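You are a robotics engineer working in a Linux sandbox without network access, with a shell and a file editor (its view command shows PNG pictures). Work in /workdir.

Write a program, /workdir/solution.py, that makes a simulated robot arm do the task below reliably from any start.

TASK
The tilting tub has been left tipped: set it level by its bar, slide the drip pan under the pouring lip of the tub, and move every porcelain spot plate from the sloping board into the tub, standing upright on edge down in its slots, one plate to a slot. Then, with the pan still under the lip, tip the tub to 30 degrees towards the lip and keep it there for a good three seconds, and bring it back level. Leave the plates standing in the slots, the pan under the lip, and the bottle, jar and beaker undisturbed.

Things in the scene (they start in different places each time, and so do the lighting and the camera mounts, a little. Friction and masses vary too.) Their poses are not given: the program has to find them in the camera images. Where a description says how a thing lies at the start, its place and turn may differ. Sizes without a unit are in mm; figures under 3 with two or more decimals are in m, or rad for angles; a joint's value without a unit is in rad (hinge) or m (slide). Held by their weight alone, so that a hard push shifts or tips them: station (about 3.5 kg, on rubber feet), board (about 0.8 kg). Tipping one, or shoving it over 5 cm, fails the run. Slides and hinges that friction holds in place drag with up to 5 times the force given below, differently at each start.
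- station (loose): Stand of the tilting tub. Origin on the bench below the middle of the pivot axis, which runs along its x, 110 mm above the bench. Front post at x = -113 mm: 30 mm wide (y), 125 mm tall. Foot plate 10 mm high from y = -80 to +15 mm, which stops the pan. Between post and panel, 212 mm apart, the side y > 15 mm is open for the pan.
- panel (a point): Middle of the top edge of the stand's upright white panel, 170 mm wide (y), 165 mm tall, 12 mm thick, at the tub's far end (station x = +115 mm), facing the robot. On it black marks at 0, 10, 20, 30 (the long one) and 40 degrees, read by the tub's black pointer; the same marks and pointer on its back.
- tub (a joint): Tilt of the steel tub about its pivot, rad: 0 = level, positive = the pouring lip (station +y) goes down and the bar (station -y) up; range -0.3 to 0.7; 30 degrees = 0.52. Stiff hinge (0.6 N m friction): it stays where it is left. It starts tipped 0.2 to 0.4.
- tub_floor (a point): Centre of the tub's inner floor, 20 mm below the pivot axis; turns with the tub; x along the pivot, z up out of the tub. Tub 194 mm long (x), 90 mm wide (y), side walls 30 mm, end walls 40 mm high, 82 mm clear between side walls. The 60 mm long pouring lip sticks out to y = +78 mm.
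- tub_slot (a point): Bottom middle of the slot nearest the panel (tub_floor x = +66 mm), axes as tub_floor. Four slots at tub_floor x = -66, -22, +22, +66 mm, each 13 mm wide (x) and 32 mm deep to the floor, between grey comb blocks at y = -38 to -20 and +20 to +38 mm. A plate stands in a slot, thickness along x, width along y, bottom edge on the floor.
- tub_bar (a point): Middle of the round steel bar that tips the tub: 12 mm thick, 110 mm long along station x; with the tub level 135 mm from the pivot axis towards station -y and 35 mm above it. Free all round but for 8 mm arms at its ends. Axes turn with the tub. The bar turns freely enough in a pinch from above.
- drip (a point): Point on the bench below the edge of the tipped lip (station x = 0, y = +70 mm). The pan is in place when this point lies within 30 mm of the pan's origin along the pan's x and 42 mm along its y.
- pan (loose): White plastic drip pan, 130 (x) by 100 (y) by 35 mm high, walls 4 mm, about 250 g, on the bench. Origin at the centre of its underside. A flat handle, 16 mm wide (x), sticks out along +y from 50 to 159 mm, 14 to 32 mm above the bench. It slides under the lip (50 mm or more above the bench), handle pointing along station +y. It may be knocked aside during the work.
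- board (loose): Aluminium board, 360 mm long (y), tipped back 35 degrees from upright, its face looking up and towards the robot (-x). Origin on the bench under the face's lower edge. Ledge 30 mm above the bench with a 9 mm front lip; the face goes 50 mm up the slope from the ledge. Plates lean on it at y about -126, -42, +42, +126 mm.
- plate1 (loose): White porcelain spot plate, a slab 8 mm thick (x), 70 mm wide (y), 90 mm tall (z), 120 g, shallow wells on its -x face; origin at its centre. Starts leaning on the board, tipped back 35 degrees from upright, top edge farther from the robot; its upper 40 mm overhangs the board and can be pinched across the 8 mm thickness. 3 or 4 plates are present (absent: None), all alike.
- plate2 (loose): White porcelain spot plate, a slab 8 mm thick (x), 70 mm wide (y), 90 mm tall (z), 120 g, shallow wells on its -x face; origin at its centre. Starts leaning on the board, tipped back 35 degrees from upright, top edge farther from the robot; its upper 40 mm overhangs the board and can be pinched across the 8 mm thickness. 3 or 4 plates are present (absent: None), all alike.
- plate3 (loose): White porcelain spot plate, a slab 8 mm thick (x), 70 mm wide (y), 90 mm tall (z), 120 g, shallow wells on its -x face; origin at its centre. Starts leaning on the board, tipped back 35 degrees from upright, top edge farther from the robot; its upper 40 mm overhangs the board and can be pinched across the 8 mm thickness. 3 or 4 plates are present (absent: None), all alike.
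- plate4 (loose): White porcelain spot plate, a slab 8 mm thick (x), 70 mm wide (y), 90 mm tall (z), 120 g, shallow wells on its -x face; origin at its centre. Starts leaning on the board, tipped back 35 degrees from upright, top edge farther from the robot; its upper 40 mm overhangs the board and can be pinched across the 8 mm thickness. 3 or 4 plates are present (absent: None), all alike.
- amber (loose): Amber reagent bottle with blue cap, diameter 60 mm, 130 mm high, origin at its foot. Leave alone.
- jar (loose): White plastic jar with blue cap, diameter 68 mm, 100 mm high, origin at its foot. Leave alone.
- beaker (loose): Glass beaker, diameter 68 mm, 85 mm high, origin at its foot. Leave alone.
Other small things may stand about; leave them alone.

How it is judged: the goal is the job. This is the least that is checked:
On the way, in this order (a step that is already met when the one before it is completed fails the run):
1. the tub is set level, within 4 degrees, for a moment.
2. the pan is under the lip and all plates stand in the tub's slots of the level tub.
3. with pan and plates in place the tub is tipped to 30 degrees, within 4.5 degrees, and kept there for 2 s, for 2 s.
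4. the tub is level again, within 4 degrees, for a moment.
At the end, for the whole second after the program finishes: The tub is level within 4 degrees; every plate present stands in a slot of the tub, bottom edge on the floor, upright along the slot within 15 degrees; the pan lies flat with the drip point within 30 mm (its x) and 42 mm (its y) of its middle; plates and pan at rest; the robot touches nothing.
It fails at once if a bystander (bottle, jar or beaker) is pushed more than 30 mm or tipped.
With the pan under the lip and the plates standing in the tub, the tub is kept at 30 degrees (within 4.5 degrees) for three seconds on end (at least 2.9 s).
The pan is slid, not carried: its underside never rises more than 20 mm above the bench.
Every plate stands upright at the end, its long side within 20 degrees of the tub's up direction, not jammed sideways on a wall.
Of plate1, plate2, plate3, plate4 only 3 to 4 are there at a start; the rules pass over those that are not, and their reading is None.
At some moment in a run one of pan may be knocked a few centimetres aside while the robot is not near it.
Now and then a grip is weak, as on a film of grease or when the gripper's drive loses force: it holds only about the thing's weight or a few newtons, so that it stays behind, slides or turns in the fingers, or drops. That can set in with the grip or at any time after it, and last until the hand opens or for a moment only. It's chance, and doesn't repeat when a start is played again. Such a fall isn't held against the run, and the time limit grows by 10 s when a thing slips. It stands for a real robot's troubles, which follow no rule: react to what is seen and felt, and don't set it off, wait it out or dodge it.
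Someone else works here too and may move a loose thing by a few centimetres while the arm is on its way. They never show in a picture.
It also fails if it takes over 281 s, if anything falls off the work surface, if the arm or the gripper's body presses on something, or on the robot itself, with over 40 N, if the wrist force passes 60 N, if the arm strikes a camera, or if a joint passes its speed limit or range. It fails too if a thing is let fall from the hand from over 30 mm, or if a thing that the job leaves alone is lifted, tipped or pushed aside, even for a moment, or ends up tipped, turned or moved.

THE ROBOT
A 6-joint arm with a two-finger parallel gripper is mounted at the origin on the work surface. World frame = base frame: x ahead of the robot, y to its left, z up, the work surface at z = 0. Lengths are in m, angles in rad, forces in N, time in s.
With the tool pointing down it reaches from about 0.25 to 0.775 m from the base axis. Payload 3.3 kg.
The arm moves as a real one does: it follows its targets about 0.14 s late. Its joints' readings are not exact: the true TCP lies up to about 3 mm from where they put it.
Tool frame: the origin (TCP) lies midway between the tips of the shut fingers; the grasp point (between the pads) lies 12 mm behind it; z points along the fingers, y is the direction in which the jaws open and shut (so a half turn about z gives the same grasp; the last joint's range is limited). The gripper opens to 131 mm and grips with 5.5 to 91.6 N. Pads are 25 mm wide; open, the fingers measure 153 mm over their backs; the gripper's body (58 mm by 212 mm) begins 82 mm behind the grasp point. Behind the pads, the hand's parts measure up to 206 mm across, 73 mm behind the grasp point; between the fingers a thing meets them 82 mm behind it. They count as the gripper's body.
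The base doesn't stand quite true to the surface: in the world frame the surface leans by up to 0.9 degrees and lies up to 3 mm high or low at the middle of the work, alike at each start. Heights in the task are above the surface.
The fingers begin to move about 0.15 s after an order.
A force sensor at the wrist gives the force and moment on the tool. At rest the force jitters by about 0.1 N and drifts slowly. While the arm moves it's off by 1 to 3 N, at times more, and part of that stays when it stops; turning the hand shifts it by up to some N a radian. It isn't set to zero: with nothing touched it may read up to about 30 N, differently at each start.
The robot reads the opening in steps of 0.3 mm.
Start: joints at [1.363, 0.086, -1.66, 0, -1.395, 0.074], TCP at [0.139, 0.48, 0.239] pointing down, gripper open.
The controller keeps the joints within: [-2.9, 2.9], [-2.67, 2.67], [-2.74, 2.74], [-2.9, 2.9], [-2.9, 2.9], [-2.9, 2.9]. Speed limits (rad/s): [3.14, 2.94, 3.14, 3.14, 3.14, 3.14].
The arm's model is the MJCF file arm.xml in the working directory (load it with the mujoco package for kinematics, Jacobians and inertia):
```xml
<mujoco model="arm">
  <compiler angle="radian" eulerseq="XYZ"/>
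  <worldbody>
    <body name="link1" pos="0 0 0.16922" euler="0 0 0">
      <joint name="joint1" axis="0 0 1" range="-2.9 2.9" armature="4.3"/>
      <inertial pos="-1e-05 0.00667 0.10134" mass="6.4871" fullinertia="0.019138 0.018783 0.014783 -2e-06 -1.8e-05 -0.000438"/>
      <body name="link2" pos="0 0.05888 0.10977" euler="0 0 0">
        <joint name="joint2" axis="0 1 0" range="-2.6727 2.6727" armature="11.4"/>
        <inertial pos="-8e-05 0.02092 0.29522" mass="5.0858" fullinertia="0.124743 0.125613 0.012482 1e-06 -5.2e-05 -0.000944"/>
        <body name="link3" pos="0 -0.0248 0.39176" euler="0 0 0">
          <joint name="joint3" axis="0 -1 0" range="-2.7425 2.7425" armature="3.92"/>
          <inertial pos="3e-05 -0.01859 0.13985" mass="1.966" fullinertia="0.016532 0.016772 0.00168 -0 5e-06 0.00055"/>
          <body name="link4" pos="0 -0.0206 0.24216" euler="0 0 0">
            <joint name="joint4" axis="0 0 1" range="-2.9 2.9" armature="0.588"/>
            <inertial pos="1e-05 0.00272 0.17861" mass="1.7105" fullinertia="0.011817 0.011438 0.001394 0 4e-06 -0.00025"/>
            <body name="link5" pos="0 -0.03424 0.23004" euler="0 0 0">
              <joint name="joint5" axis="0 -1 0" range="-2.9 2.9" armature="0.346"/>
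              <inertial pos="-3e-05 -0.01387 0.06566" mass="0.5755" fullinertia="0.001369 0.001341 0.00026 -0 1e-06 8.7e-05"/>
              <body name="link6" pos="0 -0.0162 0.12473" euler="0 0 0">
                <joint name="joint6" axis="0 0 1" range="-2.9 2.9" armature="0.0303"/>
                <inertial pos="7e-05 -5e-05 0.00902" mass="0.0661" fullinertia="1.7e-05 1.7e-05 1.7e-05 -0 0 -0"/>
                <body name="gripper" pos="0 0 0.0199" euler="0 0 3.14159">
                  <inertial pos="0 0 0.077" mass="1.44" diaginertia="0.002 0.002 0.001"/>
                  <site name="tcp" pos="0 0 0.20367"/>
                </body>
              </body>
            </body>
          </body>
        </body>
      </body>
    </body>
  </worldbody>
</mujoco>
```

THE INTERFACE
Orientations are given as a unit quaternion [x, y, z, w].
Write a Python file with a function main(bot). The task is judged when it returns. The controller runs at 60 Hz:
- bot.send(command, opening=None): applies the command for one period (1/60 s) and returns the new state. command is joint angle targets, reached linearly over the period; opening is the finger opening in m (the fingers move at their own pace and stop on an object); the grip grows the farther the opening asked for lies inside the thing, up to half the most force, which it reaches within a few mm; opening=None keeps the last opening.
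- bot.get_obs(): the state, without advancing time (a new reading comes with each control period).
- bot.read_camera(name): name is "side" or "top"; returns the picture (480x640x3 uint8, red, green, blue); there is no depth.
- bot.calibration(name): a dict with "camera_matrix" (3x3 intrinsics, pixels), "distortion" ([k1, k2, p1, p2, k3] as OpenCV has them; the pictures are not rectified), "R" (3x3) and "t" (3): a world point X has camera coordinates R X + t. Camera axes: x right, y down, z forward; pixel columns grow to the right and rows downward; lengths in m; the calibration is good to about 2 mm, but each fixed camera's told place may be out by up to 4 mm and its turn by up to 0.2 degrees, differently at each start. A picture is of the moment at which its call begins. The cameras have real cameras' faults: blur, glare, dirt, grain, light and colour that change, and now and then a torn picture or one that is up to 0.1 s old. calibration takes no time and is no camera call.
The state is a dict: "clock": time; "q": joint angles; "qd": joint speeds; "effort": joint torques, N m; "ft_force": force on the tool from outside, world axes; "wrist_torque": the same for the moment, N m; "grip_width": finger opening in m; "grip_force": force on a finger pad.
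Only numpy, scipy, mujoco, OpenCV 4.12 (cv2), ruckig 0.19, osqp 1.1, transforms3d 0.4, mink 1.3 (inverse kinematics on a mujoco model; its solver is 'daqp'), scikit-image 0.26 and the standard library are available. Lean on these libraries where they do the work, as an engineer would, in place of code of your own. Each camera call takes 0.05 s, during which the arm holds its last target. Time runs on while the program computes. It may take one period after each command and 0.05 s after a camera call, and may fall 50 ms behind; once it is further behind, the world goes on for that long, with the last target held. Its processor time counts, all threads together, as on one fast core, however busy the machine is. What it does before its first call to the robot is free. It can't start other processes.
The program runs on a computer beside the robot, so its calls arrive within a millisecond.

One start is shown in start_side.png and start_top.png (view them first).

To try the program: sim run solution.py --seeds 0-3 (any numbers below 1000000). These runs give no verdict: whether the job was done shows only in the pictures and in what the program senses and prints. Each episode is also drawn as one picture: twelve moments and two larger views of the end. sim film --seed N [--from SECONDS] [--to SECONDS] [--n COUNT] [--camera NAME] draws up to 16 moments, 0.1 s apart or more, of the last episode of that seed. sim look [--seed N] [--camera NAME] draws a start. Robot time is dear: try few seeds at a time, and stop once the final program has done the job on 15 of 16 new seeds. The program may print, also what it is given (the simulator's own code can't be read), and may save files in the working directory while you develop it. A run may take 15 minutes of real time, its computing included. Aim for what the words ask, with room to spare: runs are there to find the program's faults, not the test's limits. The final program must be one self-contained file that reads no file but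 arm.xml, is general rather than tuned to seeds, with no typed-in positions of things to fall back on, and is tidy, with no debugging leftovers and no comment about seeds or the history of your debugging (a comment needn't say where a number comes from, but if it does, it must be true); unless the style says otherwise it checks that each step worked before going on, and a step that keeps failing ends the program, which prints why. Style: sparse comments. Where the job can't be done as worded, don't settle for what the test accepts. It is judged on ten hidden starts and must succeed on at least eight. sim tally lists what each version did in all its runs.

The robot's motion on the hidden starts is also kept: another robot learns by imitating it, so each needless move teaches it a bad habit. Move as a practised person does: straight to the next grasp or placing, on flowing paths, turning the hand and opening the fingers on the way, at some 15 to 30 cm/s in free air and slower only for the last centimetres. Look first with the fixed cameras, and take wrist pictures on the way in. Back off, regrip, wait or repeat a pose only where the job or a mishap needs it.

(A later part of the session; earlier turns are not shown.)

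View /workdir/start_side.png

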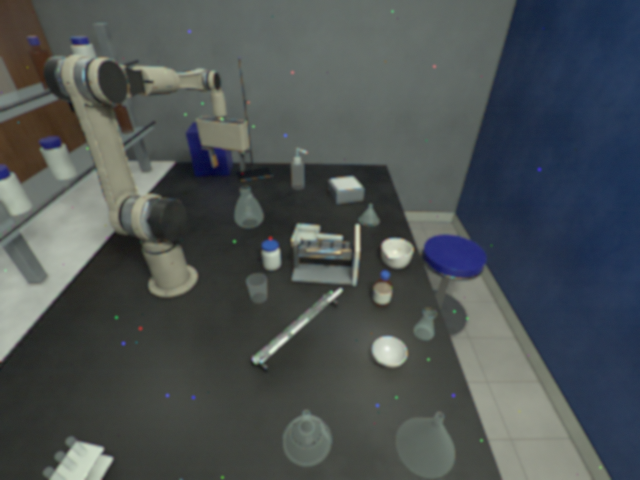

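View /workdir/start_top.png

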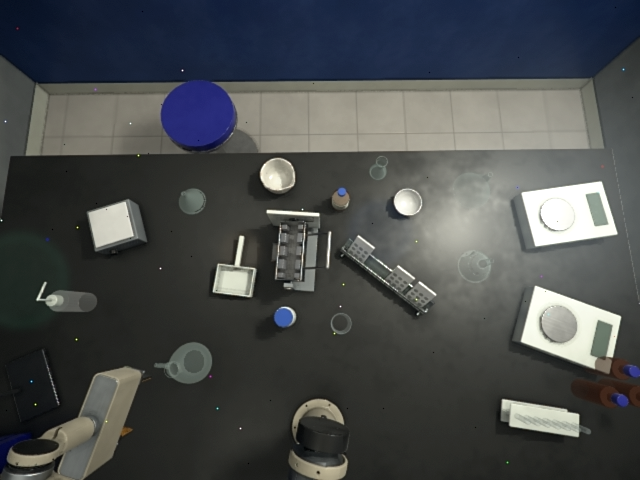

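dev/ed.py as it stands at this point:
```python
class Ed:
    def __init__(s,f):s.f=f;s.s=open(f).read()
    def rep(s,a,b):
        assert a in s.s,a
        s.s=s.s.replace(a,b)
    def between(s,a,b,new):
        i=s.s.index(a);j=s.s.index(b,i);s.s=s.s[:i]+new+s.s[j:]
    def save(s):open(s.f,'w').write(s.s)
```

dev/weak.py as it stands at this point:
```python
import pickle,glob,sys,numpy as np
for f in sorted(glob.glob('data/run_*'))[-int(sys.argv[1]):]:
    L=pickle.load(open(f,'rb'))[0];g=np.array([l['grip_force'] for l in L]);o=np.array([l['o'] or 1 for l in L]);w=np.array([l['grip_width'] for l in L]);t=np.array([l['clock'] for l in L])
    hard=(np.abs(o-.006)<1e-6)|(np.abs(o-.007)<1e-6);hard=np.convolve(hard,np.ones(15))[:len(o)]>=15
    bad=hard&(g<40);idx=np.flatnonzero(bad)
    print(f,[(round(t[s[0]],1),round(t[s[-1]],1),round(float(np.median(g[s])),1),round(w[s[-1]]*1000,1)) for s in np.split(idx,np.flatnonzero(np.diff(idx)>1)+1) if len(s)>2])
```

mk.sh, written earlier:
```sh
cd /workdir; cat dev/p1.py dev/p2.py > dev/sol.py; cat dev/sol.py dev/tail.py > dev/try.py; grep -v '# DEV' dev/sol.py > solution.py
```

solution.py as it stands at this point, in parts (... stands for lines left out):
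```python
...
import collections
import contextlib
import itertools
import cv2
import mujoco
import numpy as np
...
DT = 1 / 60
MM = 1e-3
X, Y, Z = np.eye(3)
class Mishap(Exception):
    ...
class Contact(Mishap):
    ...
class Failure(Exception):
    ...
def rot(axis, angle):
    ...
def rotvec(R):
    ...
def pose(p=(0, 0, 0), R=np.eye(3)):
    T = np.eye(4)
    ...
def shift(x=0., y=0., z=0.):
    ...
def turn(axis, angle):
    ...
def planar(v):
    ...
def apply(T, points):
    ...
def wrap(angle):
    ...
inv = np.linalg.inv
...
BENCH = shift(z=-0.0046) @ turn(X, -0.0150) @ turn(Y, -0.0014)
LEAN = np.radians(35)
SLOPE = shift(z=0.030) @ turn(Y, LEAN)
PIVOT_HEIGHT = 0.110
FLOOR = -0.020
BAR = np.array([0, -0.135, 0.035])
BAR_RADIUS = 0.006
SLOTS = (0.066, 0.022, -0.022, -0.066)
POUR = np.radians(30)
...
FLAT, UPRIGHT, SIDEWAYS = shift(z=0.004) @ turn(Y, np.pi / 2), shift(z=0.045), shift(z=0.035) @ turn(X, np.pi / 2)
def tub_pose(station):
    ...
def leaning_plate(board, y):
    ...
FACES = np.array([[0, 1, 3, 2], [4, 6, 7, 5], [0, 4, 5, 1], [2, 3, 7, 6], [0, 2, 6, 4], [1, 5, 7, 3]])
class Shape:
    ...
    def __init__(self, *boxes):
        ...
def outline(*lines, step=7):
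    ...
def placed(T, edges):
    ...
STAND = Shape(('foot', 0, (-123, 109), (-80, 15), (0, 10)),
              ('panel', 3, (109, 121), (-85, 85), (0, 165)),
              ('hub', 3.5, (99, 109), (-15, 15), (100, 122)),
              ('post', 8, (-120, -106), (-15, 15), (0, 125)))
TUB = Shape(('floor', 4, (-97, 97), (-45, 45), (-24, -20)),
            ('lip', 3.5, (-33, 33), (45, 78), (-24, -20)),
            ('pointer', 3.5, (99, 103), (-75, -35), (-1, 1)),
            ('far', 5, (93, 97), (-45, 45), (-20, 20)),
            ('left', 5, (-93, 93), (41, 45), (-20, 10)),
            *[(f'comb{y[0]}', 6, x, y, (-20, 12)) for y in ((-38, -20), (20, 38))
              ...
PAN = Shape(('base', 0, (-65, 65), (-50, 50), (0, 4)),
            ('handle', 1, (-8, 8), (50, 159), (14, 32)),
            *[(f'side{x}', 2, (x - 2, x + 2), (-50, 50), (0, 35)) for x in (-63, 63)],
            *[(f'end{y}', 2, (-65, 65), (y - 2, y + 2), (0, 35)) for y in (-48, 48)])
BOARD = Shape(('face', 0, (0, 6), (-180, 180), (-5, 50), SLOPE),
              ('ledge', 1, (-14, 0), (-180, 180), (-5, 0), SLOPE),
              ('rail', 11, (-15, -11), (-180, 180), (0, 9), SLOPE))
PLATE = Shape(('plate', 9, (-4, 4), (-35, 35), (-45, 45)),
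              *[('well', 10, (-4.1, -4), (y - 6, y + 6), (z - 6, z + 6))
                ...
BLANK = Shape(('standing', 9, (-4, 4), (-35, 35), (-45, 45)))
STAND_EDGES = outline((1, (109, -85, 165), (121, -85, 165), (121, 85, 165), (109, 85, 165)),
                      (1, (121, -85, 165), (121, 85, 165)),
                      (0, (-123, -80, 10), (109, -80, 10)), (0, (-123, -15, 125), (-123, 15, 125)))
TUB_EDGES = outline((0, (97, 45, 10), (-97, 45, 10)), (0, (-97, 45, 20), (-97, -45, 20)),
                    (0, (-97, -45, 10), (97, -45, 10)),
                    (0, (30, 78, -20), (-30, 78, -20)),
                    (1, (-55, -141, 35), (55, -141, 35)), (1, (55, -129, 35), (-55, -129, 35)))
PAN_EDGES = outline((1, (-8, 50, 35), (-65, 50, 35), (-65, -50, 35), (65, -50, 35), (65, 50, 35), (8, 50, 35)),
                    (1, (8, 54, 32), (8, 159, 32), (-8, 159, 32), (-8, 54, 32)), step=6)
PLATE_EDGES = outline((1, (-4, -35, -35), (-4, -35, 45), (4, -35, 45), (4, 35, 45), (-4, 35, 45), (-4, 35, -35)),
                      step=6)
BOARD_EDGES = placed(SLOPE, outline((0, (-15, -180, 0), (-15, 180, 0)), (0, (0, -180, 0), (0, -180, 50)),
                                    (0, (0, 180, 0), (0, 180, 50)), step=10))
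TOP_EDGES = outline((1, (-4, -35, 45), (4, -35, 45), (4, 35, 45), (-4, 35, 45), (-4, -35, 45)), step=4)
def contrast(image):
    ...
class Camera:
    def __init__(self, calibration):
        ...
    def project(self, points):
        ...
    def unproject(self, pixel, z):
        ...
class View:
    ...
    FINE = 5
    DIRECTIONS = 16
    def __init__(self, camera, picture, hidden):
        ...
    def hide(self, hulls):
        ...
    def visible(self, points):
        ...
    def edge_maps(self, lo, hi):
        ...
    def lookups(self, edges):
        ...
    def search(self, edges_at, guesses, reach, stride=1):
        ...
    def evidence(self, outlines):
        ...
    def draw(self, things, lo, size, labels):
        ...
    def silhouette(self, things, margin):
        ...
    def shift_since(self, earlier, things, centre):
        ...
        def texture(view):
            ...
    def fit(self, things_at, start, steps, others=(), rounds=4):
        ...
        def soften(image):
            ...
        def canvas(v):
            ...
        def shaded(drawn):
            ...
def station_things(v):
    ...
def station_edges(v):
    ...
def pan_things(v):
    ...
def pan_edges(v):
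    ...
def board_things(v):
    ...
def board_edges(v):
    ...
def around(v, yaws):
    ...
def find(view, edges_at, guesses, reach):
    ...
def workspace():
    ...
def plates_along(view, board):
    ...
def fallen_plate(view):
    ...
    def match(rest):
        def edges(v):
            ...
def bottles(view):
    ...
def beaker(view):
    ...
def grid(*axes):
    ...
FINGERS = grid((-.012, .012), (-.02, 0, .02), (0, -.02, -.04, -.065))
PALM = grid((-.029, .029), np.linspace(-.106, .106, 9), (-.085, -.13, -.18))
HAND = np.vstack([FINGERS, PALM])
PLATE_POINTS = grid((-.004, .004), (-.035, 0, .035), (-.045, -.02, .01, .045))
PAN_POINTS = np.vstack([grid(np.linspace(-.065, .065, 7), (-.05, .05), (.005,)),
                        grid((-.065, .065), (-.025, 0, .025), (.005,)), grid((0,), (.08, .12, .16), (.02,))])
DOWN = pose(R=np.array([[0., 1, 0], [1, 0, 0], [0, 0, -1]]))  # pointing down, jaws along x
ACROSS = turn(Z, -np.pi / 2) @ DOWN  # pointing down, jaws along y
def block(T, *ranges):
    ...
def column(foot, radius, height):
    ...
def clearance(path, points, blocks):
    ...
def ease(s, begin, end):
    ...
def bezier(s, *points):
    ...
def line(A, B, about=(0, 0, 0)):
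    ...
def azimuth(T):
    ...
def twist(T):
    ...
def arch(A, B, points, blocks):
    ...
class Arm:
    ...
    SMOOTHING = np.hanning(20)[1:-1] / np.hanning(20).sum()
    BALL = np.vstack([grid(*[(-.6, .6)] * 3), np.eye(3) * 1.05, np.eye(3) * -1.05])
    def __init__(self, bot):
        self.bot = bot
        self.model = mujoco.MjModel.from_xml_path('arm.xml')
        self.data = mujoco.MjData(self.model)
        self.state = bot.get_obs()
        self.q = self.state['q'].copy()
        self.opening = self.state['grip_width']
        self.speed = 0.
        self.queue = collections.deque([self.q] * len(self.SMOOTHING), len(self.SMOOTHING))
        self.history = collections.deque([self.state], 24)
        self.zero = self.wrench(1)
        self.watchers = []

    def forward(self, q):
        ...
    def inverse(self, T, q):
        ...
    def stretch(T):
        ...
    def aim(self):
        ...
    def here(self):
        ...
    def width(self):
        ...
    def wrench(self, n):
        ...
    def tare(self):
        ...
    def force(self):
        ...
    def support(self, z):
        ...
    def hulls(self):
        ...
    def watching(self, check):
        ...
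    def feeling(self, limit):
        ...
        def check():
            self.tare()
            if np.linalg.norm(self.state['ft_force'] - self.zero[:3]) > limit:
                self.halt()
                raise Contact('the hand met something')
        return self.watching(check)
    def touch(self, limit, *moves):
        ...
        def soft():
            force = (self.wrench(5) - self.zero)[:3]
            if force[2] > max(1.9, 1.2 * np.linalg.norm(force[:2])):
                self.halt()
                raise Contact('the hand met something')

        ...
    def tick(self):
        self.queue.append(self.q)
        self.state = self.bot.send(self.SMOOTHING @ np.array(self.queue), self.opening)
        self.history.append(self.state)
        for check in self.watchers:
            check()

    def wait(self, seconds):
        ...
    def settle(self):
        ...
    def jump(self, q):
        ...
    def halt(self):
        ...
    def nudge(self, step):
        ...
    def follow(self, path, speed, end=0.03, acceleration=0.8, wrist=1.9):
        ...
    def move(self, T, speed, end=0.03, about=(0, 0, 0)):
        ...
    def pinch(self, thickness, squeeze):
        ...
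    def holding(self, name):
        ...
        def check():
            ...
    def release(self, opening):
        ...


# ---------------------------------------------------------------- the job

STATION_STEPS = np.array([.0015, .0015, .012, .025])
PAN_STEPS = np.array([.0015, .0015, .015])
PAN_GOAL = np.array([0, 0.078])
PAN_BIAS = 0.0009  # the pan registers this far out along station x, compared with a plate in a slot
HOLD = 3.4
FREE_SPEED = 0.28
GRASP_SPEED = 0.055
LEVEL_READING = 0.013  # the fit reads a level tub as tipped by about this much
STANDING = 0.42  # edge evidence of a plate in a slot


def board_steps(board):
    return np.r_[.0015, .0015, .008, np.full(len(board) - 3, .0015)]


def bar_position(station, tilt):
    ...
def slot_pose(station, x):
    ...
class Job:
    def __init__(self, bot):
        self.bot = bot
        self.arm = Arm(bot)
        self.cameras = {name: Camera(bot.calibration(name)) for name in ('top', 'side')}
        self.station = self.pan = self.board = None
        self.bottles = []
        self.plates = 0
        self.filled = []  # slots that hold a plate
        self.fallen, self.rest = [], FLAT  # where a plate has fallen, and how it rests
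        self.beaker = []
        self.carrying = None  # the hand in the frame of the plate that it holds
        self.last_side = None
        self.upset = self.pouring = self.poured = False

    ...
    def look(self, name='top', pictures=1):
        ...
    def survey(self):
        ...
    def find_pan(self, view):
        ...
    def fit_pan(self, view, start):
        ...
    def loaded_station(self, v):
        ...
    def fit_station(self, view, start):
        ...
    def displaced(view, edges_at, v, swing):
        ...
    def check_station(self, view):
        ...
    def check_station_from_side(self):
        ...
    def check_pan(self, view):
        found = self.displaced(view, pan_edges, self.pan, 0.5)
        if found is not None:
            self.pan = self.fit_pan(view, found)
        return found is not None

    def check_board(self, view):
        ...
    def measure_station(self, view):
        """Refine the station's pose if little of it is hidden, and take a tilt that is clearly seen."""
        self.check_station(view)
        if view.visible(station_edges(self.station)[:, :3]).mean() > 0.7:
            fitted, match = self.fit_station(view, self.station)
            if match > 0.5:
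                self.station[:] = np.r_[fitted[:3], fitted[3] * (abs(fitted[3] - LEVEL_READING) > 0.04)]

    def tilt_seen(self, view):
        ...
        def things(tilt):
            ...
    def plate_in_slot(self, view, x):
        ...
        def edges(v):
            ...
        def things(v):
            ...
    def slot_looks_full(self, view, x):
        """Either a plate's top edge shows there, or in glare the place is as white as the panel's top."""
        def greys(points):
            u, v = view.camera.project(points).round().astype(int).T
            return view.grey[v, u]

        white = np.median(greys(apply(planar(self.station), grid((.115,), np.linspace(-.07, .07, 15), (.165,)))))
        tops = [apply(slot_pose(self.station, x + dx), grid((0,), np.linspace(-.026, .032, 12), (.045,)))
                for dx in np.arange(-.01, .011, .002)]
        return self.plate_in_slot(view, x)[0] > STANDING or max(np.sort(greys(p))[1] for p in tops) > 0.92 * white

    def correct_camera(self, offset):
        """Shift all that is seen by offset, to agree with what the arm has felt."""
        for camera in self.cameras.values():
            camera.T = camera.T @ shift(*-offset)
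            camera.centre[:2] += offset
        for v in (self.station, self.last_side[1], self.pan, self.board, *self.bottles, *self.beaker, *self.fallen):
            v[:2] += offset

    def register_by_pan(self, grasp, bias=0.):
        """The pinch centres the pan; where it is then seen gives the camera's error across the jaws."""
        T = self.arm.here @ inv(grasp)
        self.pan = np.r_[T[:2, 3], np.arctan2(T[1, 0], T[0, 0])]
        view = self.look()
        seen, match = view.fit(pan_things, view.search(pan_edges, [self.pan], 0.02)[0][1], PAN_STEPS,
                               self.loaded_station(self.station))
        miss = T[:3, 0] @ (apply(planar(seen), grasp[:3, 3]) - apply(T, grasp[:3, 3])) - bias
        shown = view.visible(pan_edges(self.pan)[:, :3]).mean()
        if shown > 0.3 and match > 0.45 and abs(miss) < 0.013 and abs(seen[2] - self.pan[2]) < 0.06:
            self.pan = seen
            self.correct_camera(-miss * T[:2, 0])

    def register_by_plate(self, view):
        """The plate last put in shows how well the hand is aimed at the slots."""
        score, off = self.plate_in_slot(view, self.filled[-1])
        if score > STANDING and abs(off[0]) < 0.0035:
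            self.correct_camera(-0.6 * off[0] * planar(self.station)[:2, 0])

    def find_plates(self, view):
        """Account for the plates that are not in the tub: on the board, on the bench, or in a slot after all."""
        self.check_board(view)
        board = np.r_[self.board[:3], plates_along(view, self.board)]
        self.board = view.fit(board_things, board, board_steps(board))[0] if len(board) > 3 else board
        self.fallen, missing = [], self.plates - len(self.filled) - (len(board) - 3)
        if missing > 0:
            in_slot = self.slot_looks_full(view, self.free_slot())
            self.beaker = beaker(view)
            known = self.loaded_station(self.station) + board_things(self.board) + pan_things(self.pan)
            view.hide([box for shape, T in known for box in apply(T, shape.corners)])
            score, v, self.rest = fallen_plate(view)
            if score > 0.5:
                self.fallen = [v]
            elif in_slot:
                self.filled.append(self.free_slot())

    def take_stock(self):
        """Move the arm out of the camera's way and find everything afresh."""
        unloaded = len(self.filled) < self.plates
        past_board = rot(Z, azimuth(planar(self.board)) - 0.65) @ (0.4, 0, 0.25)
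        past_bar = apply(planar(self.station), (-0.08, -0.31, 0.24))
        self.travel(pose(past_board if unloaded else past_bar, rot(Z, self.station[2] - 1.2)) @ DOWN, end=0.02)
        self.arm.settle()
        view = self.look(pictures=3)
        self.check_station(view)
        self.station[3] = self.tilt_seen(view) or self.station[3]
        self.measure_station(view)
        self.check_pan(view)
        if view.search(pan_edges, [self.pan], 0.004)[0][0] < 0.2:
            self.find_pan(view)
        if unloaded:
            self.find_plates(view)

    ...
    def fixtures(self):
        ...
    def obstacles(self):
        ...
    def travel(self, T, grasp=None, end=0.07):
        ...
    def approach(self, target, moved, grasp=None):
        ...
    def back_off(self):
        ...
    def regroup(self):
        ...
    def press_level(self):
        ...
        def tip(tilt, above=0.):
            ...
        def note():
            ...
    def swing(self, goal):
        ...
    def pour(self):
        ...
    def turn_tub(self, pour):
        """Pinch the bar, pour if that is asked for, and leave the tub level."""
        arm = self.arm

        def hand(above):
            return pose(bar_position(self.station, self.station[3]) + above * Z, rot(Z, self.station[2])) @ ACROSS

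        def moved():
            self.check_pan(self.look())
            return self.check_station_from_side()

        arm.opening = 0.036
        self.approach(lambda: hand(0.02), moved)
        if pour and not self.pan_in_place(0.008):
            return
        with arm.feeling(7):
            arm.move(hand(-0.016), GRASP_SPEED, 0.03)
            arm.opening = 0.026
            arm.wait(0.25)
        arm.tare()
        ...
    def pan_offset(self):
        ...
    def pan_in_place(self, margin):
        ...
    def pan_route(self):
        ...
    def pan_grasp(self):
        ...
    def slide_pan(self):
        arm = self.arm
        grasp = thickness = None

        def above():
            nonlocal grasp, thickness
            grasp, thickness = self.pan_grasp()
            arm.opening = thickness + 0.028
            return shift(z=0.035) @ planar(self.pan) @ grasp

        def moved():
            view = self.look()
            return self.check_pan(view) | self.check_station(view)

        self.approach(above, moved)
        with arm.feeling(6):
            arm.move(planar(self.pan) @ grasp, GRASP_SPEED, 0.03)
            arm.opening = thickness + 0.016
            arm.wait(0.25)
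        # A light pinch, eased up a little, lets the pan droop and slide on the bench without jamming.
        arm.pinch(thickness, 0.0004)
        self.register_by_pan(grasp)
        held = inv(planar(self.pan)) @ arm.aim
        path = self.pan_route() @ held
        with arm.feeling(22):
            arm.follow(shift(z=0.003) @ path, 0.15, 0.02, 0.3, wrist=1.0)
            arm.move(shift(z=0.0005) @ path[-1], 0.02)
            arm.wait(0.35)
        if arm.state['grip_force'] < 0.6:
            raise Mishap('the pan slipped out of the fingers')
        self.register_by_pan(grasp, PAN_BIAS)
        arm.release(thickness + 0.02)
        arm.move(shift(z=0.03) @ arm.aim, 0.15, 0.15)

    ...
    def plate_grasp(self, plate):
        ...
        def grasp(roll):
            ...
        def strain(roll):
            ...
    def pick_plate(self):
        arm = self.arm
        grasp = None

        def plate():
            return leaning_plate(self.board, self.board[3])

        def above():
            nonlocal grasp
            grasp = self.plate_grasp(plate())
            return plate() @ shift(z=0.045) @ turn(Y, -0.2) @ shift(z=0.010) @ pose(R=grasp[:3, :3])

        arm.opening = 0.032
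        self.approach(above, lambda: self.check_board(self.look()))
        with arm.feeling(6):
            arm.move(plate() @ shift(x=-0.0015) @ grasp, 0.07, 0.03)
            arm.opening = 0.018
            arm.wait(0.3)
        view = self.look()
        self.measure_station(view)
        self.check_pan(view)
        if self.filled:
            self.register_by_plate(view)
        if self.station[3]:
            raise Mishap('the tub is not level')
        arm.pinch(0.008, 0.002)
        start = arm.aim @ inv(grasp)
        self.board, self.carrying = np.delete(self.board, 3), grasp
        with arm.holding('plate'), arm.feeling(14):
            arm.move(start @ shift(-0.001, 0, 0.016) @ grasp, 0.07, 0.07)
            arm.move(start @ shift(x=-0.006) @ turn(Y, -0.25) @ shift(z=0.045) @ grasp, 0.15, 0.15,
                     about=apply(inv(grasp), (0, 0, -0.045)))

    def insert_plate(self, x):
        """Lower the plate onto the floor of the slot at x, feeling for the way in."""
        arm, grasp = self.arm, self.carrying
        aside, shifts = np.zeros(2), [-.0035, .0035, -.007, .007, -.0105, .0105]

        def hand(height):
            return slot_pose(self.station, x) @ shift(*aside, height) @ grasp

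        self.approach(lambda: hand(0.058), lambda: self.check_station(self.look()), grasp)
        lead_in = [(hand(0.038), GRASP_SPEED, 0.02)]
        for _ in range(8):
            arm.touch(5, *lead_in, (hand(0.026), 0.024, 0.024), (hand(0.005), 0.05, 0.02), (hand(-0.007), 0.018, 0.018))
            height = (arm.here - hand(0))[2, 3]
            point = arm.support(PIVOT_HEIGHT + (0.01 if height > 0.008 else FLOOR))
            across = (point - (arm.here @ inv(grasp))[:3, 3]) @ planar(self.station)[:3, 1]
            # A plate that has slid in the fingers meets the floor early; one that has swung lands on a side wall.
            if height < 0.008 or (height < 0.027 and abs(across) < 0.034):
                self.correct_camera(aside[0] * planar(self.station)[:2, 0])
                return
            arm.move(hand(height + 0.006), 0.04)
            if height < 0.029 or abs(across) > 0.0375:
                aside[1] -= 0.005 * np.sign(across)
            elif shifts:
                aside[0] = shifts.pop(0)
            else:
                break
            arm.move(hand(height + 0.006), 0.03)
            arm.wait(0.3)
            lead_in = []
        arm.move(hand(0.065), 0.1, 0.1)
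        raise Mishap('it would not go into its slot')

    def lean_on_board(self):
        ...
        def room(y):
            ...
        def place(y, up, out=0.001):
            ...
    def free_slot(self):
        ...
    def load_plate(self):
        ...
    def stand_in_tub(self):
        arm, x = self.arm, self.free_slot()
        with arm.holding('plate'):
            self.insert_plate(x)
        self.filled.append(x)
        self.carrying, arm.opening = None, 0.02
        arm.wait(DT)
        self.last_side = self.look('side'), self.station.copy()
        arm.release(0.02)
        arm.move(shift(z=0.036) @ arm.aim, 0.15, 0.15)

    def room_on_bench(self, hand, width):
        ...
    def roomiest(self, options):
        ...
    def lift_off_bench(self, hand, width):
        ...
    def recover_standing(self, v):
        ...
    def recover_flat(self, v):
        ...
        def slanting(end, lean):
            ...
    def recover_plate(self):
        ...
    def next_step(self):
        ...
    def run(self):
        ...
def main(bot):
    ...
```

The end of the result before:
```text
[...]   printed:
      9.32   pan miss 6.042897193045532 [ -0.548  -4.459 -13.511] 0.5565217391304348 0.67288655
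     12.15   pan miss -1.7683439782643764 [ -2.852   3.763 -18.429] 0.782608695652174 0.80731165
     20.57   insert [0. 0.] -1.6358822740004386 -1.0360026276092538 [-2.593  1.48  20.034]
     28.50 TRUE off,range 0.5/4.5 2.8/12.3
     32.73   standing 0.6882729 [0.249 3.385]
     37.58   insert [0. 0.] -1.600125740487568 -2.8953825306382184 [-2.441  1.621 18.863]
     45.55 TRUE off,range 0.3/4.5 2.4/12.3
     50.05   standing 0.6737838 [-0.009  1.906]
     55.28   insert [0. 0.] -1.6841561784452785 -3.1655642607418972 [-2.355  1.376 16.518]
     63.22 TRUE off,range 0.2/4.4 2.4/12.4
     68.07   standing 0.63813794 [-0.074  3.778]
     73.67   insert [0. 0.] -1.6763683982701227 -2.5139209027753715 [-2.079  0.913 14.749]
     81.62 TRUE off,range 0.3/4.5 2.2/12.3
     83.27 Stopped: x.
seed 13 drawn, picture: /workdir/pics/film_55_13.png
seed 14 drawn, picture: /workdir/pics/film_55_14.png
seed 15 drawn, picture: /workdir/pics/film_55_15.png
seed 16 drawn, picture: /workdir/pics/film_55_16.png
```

```bash
cd /workdir; python - <<'E'
import sys;sys.path.insert(0,'dev')
from ed import Ed
e=Ed('dev/p2.py');rep=e.rep
e.between("    def register_by_pan","    def register_by_plate",'''    def pan_in_hand(self, grasp):
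        T = self.arm.here @ inv(grasp)
        return np.r_[T[:2, 3], np.arctan2(T[1, 0], T[0, 0])]

    def register_by_pan(self, view, point, bias=0.):
        """The pinch has centred this point of the pan: where it is seen gives the camera's error across the jaws."""
        seen, match = view.fit(pan_things, view.search(pan_edges, around(self.pan, (-.05, 0, .05)), 0.05)[0][1],
                               PAN_STEPS, self.loaded_station(self.station))
        error = (apply(inv(planar(self.pan)) @ planar(seen), point) - point)[:2] - (bias, 0)
        print('  pan miss', error * 1000, seen[2] - self.pan[2], view.visible(pan_edges(self.pan)[:, :3]).mean(), match)  # DEV
        if match > 0.5 and np.all(np.abs(error) < (0.012, 0.014)) and abs(seen[2] - self.pan[2]) < 0.045:
            jaws, self.pan = planar(self.pan)[:2, 0], seen
            self.correct_camera(-error[0] * jaws)

    def register_after_slide(self, view):
        if self.pinched is not None and view.visible(pan_edges(self.pan)[:, :3]).mean() > 0.7:
            self.register_by_pan(view, self.pinched, PAN_BIAS)
            self.pinched = None

''')
rep("        self.register_by_pan(grasp)\n","""        self.pan, view = self.pan_in_hand(grasp), self.look()
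        if view.visible(pan_edges(self.pan)[:, :3]).mean() > 0.4:
            self.register_by_pan(view, grasp[:3, 3])
""")
rep("        self.register_by_pan(grasp, PAN_BIAS)\n","""        self.pan, self.pinched = self.pan_in_hand(grasp), grasp[:3, 3]
        self.register_after_slide(self.look())
""")
rep("        self.last_side = None\n","        self.pinched = None  # the point by which the pan was left, until the camera has seen it\n        self.last_side = None\n")
rep("            self.pan = self.fit_pan(view, found)\n","            self.pan, self.pinched = self.fit_pan(view, found), None\n")
rep("""        arm.opening = 0.032
        self.approach(above, lambda: self.check_board(self.look()))
""","""        def moved():
            view = self.look()
            self.register_after_slide(view)
            return self.check_board(view)

        arm.opening = 0.032
        self.approach(above, moved)
""")
rep("        self.measure_station(view)\n        self.check_pan(view)\n        if self.filled:","        self.measure_station(view)\n        self.register_after_slide(view)\n        self.check_pan(view)\n        if self.filled:")
rep("return leaning_plate(self.board, self.board[3])","return leaning_plate(self.board, self.board[3] + PLATE_BIAS)")
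e.between("PAN_BIAS =","HOLD","""# Steady differences between where things are seen and where the hand feels them.
PAN_BIAS, PLATE_BIAS, LEVEL_BIAS = 0.0007, 0.002, 0.013
""")
e.between("LEVEL_READING =","STANDING","");rep("LEVEL_READING","LEVEL_BIAS")
e.between("        self.approach(lambda: hand(0.058)","            height = (arm.here",'''        self.approach(lambda: hand(0.058), lambda: self.check_station(self.look()), grasp)
        brisk = 0.024 if arm.weakest < 43 else 0.042
        descent = [(hand(0.038), brisk, 0.022), (hand(0.026), 0.022, 0.022), (hand(0.005), brisk, 0.02)]
        for _ in range(8):
            arm.touch(5, *descent, (hand(-0.009), 0.018, 0.018))
''')
rep("height < 0.008 or (height < 0.027 and abs(across) < 0.034)","height < 0.008 or (height < 0.021 and abs(across) < 0.034)")
rep("if height < 0.029 or abs(across) > 0.0375:","if abs(across) > (0.03 if height < 0.027 else 0.0375):")
rep("            lead_in = []\n","            descent = [(hand(0.005), 0.022, 0.02)]\n")
rep("        self.watchers = []\n","        self.weakest = np.inf  # the least grip force since the last pinch\n        self.watchers = []\n")
rep("        self.history.append(self.state)\n","        self.history.append(self.state)\n        self.weakest = min(self.weakest, self.state['grip_force'])\n")
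rep("        self.halt()\n        if self.state['grip_force'] < 1","        self.halt()\n        self.weakest = np.inf\n        if self.state['grip_force'] < 1")
rep("brisk = 0.024 if arm.weakest < 43 else 0.042","brisk = 0.024 if arm.weakest < 0.93 * FULL_GRIP else 0.042")
rep("GRASP_SPEED = 0.055\n","GRASP_SPEED = 0.055\nFULL_GRIP = 45.8\n")
rep("""        return self.plate_in_slot(view, x)[0] > STANDING or max(np.sort(greys(p))[1] for p in tops) > 0.92 * white
""","""        score, off = self.plate_in_slot(view, x)
        if score > STANDING:
            return abs(off[1]) < 0.013
        return max(np.sort(greys(p))[1] for p in tops) > 0.92 * white
""")
e.between("        if missing > 0:","        print('  board'",'''        if missing > 0 and self.over_slot and self.slot_looks_full(view, self.free_slot()):
            self.filled.append(self.free_slot())
        elif missing > 0:
            self.beaker = beaker(view)
            known = self.loaded_station(self.station) + board_things(self.board) + pan_things(self.pan)
            view.hide([box for shape, T in known for box in apply(T, shape.corners)])
            score, v, self.rest = fallen_plate(view)
            print('  lying', score, v, self.rest[2, 3])  # DEV
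            self.fallen = [v] if score > 0.55 else []
        self.over_slot = False
''')
rep("on the board, on the bench, or in a slot after all.","on the board, in a slot after all, or on the bench.")
rep("        brisk = ","        self.over_slot = True\n        brisk = ")
rep("        arm.move(hand(0.065), 0.1, 0.1)\n","        arm.move(hand(0.065), 0.1, 0.1)\n        self.over_slot = False\n")
rep("self.carrying, arm.opening = None, 0.02","self.carrying, self.over_slot, arm.opening = None, False, 0.02")
rep("self.upset = self.pouring","self.upset = self.over_slot = self.pouring")
e.save()
E
sh dev/mk.sh; sim run dev/try.py --seeds 14-17 | grep -v "  press\|  station\|  plate \|camera offset\|  slide\|drawn"; python dev/weak.py 4
(cat dev/try.py dev/t3.py; echo "YR=(-.35,-.13);TICKS=25") > dev/try3.py;  sim run dev/try3.py --seeds 18-21 | grep -v "  press\|  station\|  plate \|camera offset\|  tilts\|  slide\|  bar \|standing\|drawn"
```

```text
seed 14: ran (52.82 s, 0.55 s of it while the program computed)
  peaks (forces smoothed over 0.04 s; joint_speed as a share of its limit): {'wrist_N': 17.97, 'joint_speed': 0.6}; upsets: ['pan knocked at 21.6 s']
  printed:
      0.00 [0.545 0.162 0.109 0.322] [0.431 0.295 4.775] [ 0.512 -0.203 -0.611  0.046 -0.043 -0.124] [array([ 0.799, -0.051]), array([0.322, 0.18 ])]
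      8.56   pan miss [-0.716 -1.019] -0.003309962050558557 0.5652173913043478 0.81407326
     13.97   pan miss [0.051 7.903] -0.003361207451658285 1.0 0.7586578
     19.93   insert [0. 0.] -1.5471450197826753 -16.805705807791384 [-2.552  1.707 19.773]
     23.24 the pan has been moved [0.54  0.227 0.11 ] [ 0.002  0.066 -0.   ]
     23.24   standing 0.7128784 [0.074 0.661]
     28.46   insert [0. 0.] -1.2208408063722753 -15.376241942807532 [-2.498  1.373 18.14 ]
     32.01   standing 0.7260511 [0.064 0.258]
     37.56   insert [0. 0.] -0.9948260833977096 -18.6097223415404 [-2.183  1.408 16.274]
     40.69   bar [ 0.312 -3.203 -0.513] [ 0.245 -1.524  0.103]
     43.33   tilts {np.float64(0.52), np.float64(-0.26)} [(array([0.517]), np.float32(0.83663774)), (array([-0.283]), np.float32(0.15717804))] 0.2636363636363636
     51.02   tilts {np.float64(0.0), np.float64(-0.02)} [(array([-0.013]), np.float32(0.7581477)), (array([-0.015]), np.float32(0.757883))] 1.0
     51.02   stock [ 0.545  0.161  0.105 -0.   ] [1, 1, 1, 0] [0.002 0.066 0.006]
     51.02 Done: 3 plates stand in the level tub, poured over the pan.
    data/run_1799220457.34.pkl
seed 15: ran (59.13 s, 0.68 s of it while the program computed)
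  peaks (forces smoothed over 0.04 s; joint_speed as a share of its limit): {'wrist_N': 17.28, 'joint_speed': 0.6}; upsets: ['pan knocked at 31.6 s']
  printed:
      0.00 [ 0.564  0.168 -0.136  0.304] [0.466 0.298 4.722] [ 0.517 -0.231 -0.628  0.041 -0.046 -0.125] [array([ 0.81 , -0.132]), array([0.336, 0.116])]
      8.36   pan miss [-2.089  0.546] -0.014756027172518227 0.4956521739130435 0.84356725
     13.88   pan miss [ -0.516 -19.341] -0.021109794613496366 1.0 0.5186199
     20.52   insert [0. 0.] 2.3050628666966 2.041154648385119 [-2.85   0.645 18.196]
     24.02   standing 0.61981 [ 0.877 -1.377]
     29.43   insert [0. 0.] -0.5437336254494607 2.9936914156367878 [-2.595  0.785 17.436]
     33.12 the pan has been moved [ 0.529  0.242 -0.058] [-0.045  0.071  0.078]
     33.12   standing 0.5658321 [ 0.658 -2.354]
     38.73   insert [0. 0.] -0.6645662784222628 1.4188306936925918 [-2.466  0.838 16.254]
     42.11   pan miss [ 0.27  -0.506] -0.0038335049282118352 0.782608695652174 0.8118502
     43.39   pan miss [-0.347 -0.427] -0.017209196147583955 0.782608695652174 0.7848583
     47.39   bar [-0.689  8.033  0.599] [ 0.248  0.412 -0.009]
     49.59   tilts {np.float64(0.52), np.float64(0.66)} [(array([0.546]), np.float32(0.8508288)), (array([0.655]), np.float32(0.53142816))] 0.19090909090909092
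     57.26   tilts {np.float64(0.0), np.float64(-0.06)} [(array([-0.004]), np.float32(0.7469272)), (array([-0.029]), np.float32(0.7390126))] 1.0
     57.26   stock [ 0.563  0.166 -0.137 -0.   ] [1, 1, 1, 0] [-0.002  0.078 -0.014]
     57.26 Done: 3 plates stand in the level tub, poured over the pan.
    data/run_1799220463.30.pkl
seed 16: ran (63.58 s, 0.78 s of it while the program computed)
  peaks (forces smoothed over 0.04 s; joint_speed as a share of its limit): {'wrist_N': 19.02, 'joint_speed': 0.6}; upsets: ['station was moved 20 mm at 3.3 s']
  printed:
      0.00 [ 0.552  0.09  -0.046  0.313] [0.469 0.365 4.611] [ 0.405 -0.258 -0.857  0.125  0.041 -0.039 -0.129] [array([ 0.764, -0.049]), array([0.393, 0.181])]
      3.48 the station has been moved (side) [ 0.573  0.086 -0.046  0.313]
      9.42   pan miss [ 6.026 -0.088] -0.01094887061287353 0.5565217391304348 0.66717726
     12.25   pan miss [-1.738  3.741] -0.0153652210329299 0.782608695652174 0.8200362
     20.93   insert [0. 0.] -1.6441665241610781 -2.635157038848365 [-3.309  1.674 19.868]
     24.02   standing 0.7069317 [-0.064  1.552]
     29.55   insert [0. 0.] 3.823599518408577 -28.454209880489316 [-1.531  1.078 14.309]
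     32.90   standing 0.66935337 [0.171 1.991]
     38.38   insert [0. 0.] -1.6349948120890634 -5.932999548285128 [-2.551  1.352 16.534]
     42.07   standing 0.65646964 [-0.24   3.133]
     48.37   insert [0. 0.] 3.1682396992804285 -24.002342994535056 [-1.139  0.699 10.847]
     51.60   bar [ 0.044 -4.175  0.442] [ 0.011 -1.471  0.097]
     54.07   tilts {np.float64(0.52), np.float64(0.5)} [(array([0.514]), np.float32(0.7378646)), (array([0.516]), np.float32(0.7509986))] 0.21818181818181817
     61.75   tilts {np.float64(0.0), np.float64(-0.18)} [(array([-0.019]), np.float32(0.7231598)), (array([-0.075]), np.float32(0.7065637))] 1.0
     61.75   stock [ 0.574  0.091 -0.044  0.   ] [1, 1, 1, 1] [-0.001  0.083 -0.007]
     61.75 Done: 4 plates stand in the level tub, poured over the pan.
    data/run_1799220474.88.pkl
seed 17: ran (53.31 s, 0.76 s of it while the program computed)
  peaks (forces smoothed over 0.04 s; joint_speed as a share of its limit): {'wrist_N': 16.75, 'joint_speed': 0.61}; upsets: ['pan knocked at 21.6 s']
  printed:
      0.00 [ 0.537  0.074 -0.04   0.261] [0.456 0.314 4.612] [ 0.466 -0.294 -0.698  0.126 -0.039 -0.128] [array([ 0.826, -0.075]), array([0.36 , 0.159])]
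      8.86   pan miss [-3.546  0.484] 0.0027721719494944175 0.5391304347826087 0.8094827
     11.56   pan miss [-2.514  3.581] -0.024352443204328417 0.782608695652174 0.7771679
     20.31   insert [0. 0.] -1.6616872475990196 18.16276165122308 [-2.191  0.119 18.181]
     23.64 the pan has been moved [0.523 0.144 0.018] [-0.019  0.073  0.059]
     23.64   standing 0.68916684 [-1.255 -2.582]
     28.93   insert [0. 0.] -1.694919051963173 16.00475966637341 [-2.287  0.523 17.497]
     32.52   standing 0.6774672 [ 0.303 -3.196]
     38.21   insert [0. 0.] -2.5580382544325153 -5.847861672584 [-0.724  0.2    4.019]
     41.33   bar [-0.281  0.693 -0.598] [ 0.1   -0.055  0.074]
     43.86   tilts {np.float64(0.52), np.float64(0.5)} [(array([0.522]), np.float32(0.71536535)), (array([0.531]), np.float32(0.70389193))] 0.18181818181818182
     51.56   tilts {np.float64(0.0), np.float64(-0.02)} [(array([0.002]), np.float32(0.79882634)), (array([-0.013]), np.float32(0.79372215))] 1.0
     51.56   stock [ 0.539  0.07  -0.044  0.   ] [1, 1, 1, 0] [-0.019  0.073  0.062]
     51.56 Done: 3 plates stand in the level tub, poured over the pan.
    data/run_1799220462.47.pkl
4 run
data/run_1799220457.34.pkl []
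data/run_1799220462.47.pkl [(np.float64(36.3), np.float64(38.2), 31.1, np.float64(7.9))]
data/run_1799220463.30.pkl [(np.float64(16.0), np.float64(16.1), 11.0, np.float64(7.9))]
data/run_1799220474.88.pkl [(np.float64(26.4), np.float64(26.4), 11.3, np.float64(7.9)), (np.float64(42.7), np.float64(45.7), 14.5, np.float64(7.9))]
seed 18: ran (111.25 s, 3.53 s of it while the program computed)
  peaks (forces smoothed over 0.04 s; joint_speed as a share of its limit): {'wrist_N': 13.26, 'joint_speed': 0.61}; upsets: ['station was moved 35 mm at 4.6 s', 'pan knocked at 22.4 s']
  printed:
      0.00 [ 0.59   0.152 -0.123  0.393] [0.437 0.325 4.563] [ 0.466 -0.206 -0.575  0.129 -0.039 -0.127] [array([ 0.8  , -0.061]), array([0.391, 0.167])]
      5.37 levelling the tub: the fingers missed the bar
      8.97   board [ 0.466 -0.206 -0.573  0.128 -0.039 -0.126] [] []
      8.97   stock [ 0.59   0.152 -0.123  0.393] [0, 0, 0, 0] [-0.173  0.153 -1.597]
     11.72 the station has been moved (side) [ 0.62   0.174 -0.123  0.393]
     17.88   pan miss [-2.966 -0.017] -0.013746090168488267 0.5565217391304348 0.8425904
     23.38   pan miss [48.433 16.878] -0.12534469766445558 1.0 0.71014535
     24.32 the pan has been moved [ 0.676  0.254 -0.236] [ 0.044  0.091 -0.114]
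     24.32 loading plate 1: the tub is not level
     27.58   board [ 0.465 -0.209 -0.573  0.128 -0.039 -0.126] [] []
     27.58   stock [ 0.621  0.168 -0.125 -0.   ] [0, 0, 0, 0] [ 0.043  0.093 -0.111]
     33.38   pan miss [ 1.99 -1.58] -0.017462298034364027 0.782608695652174 0.7364589
     34.69   pan miss [0.499 2.666] -0.03485130261149767 0.7652173913043478 0.6989989
     43.34   insert [0. 0.] -1.3972396104114937 29.422267986209114 [-1.452 -0.51  14.037]
     52.08   insert [0. 0.] -1.8929566799362196 27.94677527342799 [-1.693 -0.349 13.303]
     57.71 INJECT [ 0.474 -0.232  0.239]
     58.36 loading plate 3: the plate slipped out of the fingers
     61.71   lying 0.75398123 [ 0.444 -0.077  2.743] 0.004
     61.71   board [ 0.463 -0.208 -0.573] [array([ 0.444, -0.077,  2.743])] [-0.066, -0.022]
     61.71   stock [ 0.618  0.167 -0.125 -0.   ] [1, 1, 0, 0] [-0.002  0.084 -0.016]
     61.71   rooms [0.    4.181 0.    0.   ]
     64.88 picking up a fallen plate: the hand met something
     67.87   lying 0.7518325 [ 0.444 -0.077  2.754] 0.004
     67.87   board [ 0.463 -0.208 -0.573] [array([ 0.444, -0.077,  2.754])] [-0.066, -0.022]
     67.87   stock [ 0.618  0.168 -0.125 -0.   ] [1, 1, 0, 0] [-0.002  0.084 -0.015]
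     67.87   rooms [0.    5.487 0.    0.   ]
     78.67   seated -5.551115123125783e-17 [-0.837  0.698  1.08 ]
     81.65   board [ 0.462 -0.207 -0.573 -0.002] [] [-0.066, -0.022]
     81.65   stock [ 0.619  0.168 -0.126 -0.   ] [1, 1, 0, 0] [-0.002  0.084 -0.015]
     89.99   insert [0. 0.] -1.5856227359382358 21.135590994915493 [-1.574 -0.069 13.065]
    103.24   stock [ 0.619  0.167 -0.124 -0.038] [1, 1, 1, 0] [-0.002  0.085 -0.017]
    109.27   stock [ 0.618  0.166 -0.125  0.   ] [1, 1, 1, 0] [-0.002  0.086 -0.016]
    109.27 Done: 3 plates stand in the level tub, poured over the pan.
    data/run_1799220592.82.pkl
seed 19: ran (49.28 s, 1.52 s of it while the program computed)
  peaks (forces smoothed over 0.04 s; joint_speed as a share of its limit): {'wrist_N': 10.68, 'joint_speed': 0.53}; upsets: ['pan knocked at 12.6 s']
  printed:
      0.00 [ 0.529  0.095 -0.129  0.254] [0.492 0.326 4.767] [ 0.444 -0.273 -0.855  0.127  0.043 -0.04 ] [array([ 0.801, -0.122]), array([0.334, 0.14 ])]
      8.56   pan miss [-2.066  0.106] 0.00025729430335275083 0.6 0.84410024
     10.97   pan miss [  3.929 -22.597] 0.04673801799785805 0.782608695652174 0.5792708
     14.82 the pan has been moved [ 0.587  0.197 -0.22 ] [ 0.043  0.111 -0.091]
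     16.39 INJECT [ 0.561 -0.202  0.186]
     17.04 loading plate 1: the plate slipped out of the fingers
     20.39   lying 0.50926733 [ 0.775 -0.332 -0.089] 0.004
     20.39   board [ 0.446 -0.276 -0.863  0.042 -0.041] [] []
     20.39   stock [ 0.529  0.093 -0.13  -0.   ] [0, 0, 0, 0] [ 0.043  0.11  -0.09 ]
     26.79   pan miss [ 5.976 -0.502] -0.02763803377048682 0.782608695652174 0.82691705
     28.16   pan miss [-0.702  4.11 ] -0.001863881639119505 0.782608695652174 0.82255256
     38.02   insert [0. 0.] -1.9096269772843344 0.42559774774935016 [-0.367  0.127  2.917]
     47.39   insert [0. 0.] -1.964697550250999 -8.242069044870494 [-0.286  0.127  2.28 ]
     47.89 Stopped: a plate has fallen where it cannot be found.
    data/run_1799220531.72.pkl
seed 20: ran (89.28 s, 1.88 s of it while the program computed)
  peaks (forces smoothed over 0.04 s; joint_speed as a share of its limit): {'wrist_N': 18.35, 'joint_speed': 0.61}; upsets: ['station was moved 26 mm at 3.1 s']
  printed:
      0.00 [0.566 0.063 0.008 0.277] [0.374 0.316 4.503] [ 0.418 -0.259 -0.624  0.126  0.04  -0.046] [array([ 0.775, -0.058]), array([0.379, 0.124])]
      3.42 the station has been moved (side) [0.544 0.078 0.008 0.277]
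      5.97 sliding the pan: the hand met something
      9.30   board [ 0.417 -0.26  -0.623  0.127  0.041 -0.045] [] []
      9.30   stock [0.545 0.079 0.007 0.   ] [0, 0, 0, 0] [-0.169  0.239 -1.787]
     14.56   pan miss [2.348 0.052] -0.012137651892195622 0.4782608695652174 0.8417071
     17.57   pan miss [  1.127 -23.757] -0.016692953618718698 0.782608695652174 0.45574802
     22.56 INJECT [ 0.52  -0.174  0.14 ]
     23.21 loading plate 1: the plate slipped out of the fingers
     26.54   lying 0.82692385 [ 0.437 -0.095  3.112] 0.004
     26.54   board [ 0.418 -0.257 -0.62   0.04  -0.046] [array([ 0.437, -0.095,  3.112])] []
     26.54   stock [0.546 0.081 0.006 0.   ] [0, 0, 0, 0] [0.001 0.079 0.014]
     35.22   insert [0. 0.] 0.7815928138871497 -13.846706934683233 [-3.096  2.144 19.529]
     42.72   insert [0. 0.] 36.640540564718826 27.09760845393671 [-1.986 -0.44  14.677]
     43.35   insert [-3.5  0. ] 41.192040630844694 -236.19289742153646 [-0.169 -0.222 -6.565]
     46.25   insert [-3.5  5. ] 4.868945374048749 23.02166450609825 [-2.325 -1.736 17.241]
     46.75   rooms [0. 0. 0. 0.]
     46.75   rooms [10.     0.     0.    10.     0.     0.     0.     0.     0.     2.418  0.     0.     0.     0.     0.   ]
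     55.70   rooms [10. 10.  0.  0.]
     63.12   seated -5.551115123125783e-17 [-0.354 -0.572 -0.533]
     65.83   board [ 0.416 -0.257 -0.624 -0.002] [] [-0.066, -0.022]
     65.83   stock [ 0.544  0.081  0.007 -0.   ] [1, 1, 0, 0] [0.001 0.078 0.012]
     74.01   insert [0. 0.] -0.030569366916338714 -14.78654163374302 [-2.345  2.14  17.197]
     87.44   stock [0.544 0.081 0.002 0.   ] [1, 1, 1, 0] [0.001 0.078 0.018]
     87.44 Done: 3 plates stand in the level tub, poured over the pan.
    data/run_1799220576.61.pkl
seed 21: ran (75.31 s, 2.61 s of it while the program computed)
  peaks (forces smoothed over 0.04 s; joint_speed as a share of its limit): {'wrist_N': 26.19, 'joint_speed': 0.6}; upsets: ['pan knocked at 36.3 s']
  printed:
      0.00 [ 0.565  0.092 -0.125  0.324] [0.49  0.285 4.815] [ 0.481 -0.189 -0.539  0.126  0.046 -0.04  -0.129] [array([ 0.747, -0.092]), array([0.345, 0.144])]
      8.78   pan miss [-3.986 -0.271] 0.0081688704835996 0.5826086956521739 0.7630006
     11.12   pan miss [  4.5   -34.527] 0.07424559389061561 0.782608695652174 0.38127238
     15.88 loading plate 1: the plate slipped out of the fingers
     18.93   board [ 0.482 -0.192 -0.543  0.125  0.045 -0.04  -0.13 ] [] []
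     18.93   stock [ 0.566  0.089 -0.125  0.   ] [0, 0, 0, 0] [-0.002  0.078 -0.008]
     23.71 INJECT [ 0.576 -0.104  0.142]
     24.36 loading plate 1: the plate slipped out of the fingers
     27.68   lying 0.7180886 [ 0.472 -0.038  1.373] 0.004
     27.68   board [ 0.483 -0.192 -0.547  0.044 -0.041 -0.13 ] [array([ 0.472, -0.038,  1.373])] []
     27.68   stock [ 0.565  0.089 -0.126  0.   ] [0, 0, 0, 0] [-0.002  0.079 -0.007]
     35.24   insert [0. 0.] 33.82898813644811 13.813488188939145 [-1.97   0.392 16.611]
     35.88   insert [-3.5  0. ] 38.50301129161732 -81.73343644643306 [ 0.047 -0.43  -5.111]
     37.38   insert [-3.5  5. ] 33.38297609494958 22.34162660842476 [-2.13  -2.458 14.755]
     38.69   insert [3.5 5. ] 33.77484762562316 13.667273782636498 [-2.848 -2.279 27.755]
     41.58   insert [-7.  5.] 1.9538272256222344 20.55797678278913 [-2.096 -1.084 16.171]
     44.64 the pan has been moved [ 0.556  0.131 -0.128] [-0.008  0.041 -0.002]
     49.62   insert [0. 0.] -2.116715605106706 18.665319971222605 [-2.17   0.304 16.632]
     52.94 the pan has been moved [ 0.56   0.156 -0.125] [-0.007  0.066  0.001]
     58.31   insert [0. 0.] -1.7646116527469669 16.352471860570066 [-2.024  0.25  15.452]
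     58.81   rooms [0.    3.776 0.    0.   ]
     69.88   seated -0.02000000000000006 [-1.001 -0.109 -5.964]
     72.86   lying 0.49713397 [0.244 0.451 0.916] 0.045
     72.86   board [ 0.477 -0.191 -0.547] [] [-0.066, -0.022, 0.022]
     72.86   stock [ 0.559  0.089 -0.125  0.   ] [1, 1, 1, 0] [-0.007  0.066 -0.001]
     72.86 Stopped: a plate has fallen where it cannot be found.
    data/run_1799220569.22.pkl
4 run
```

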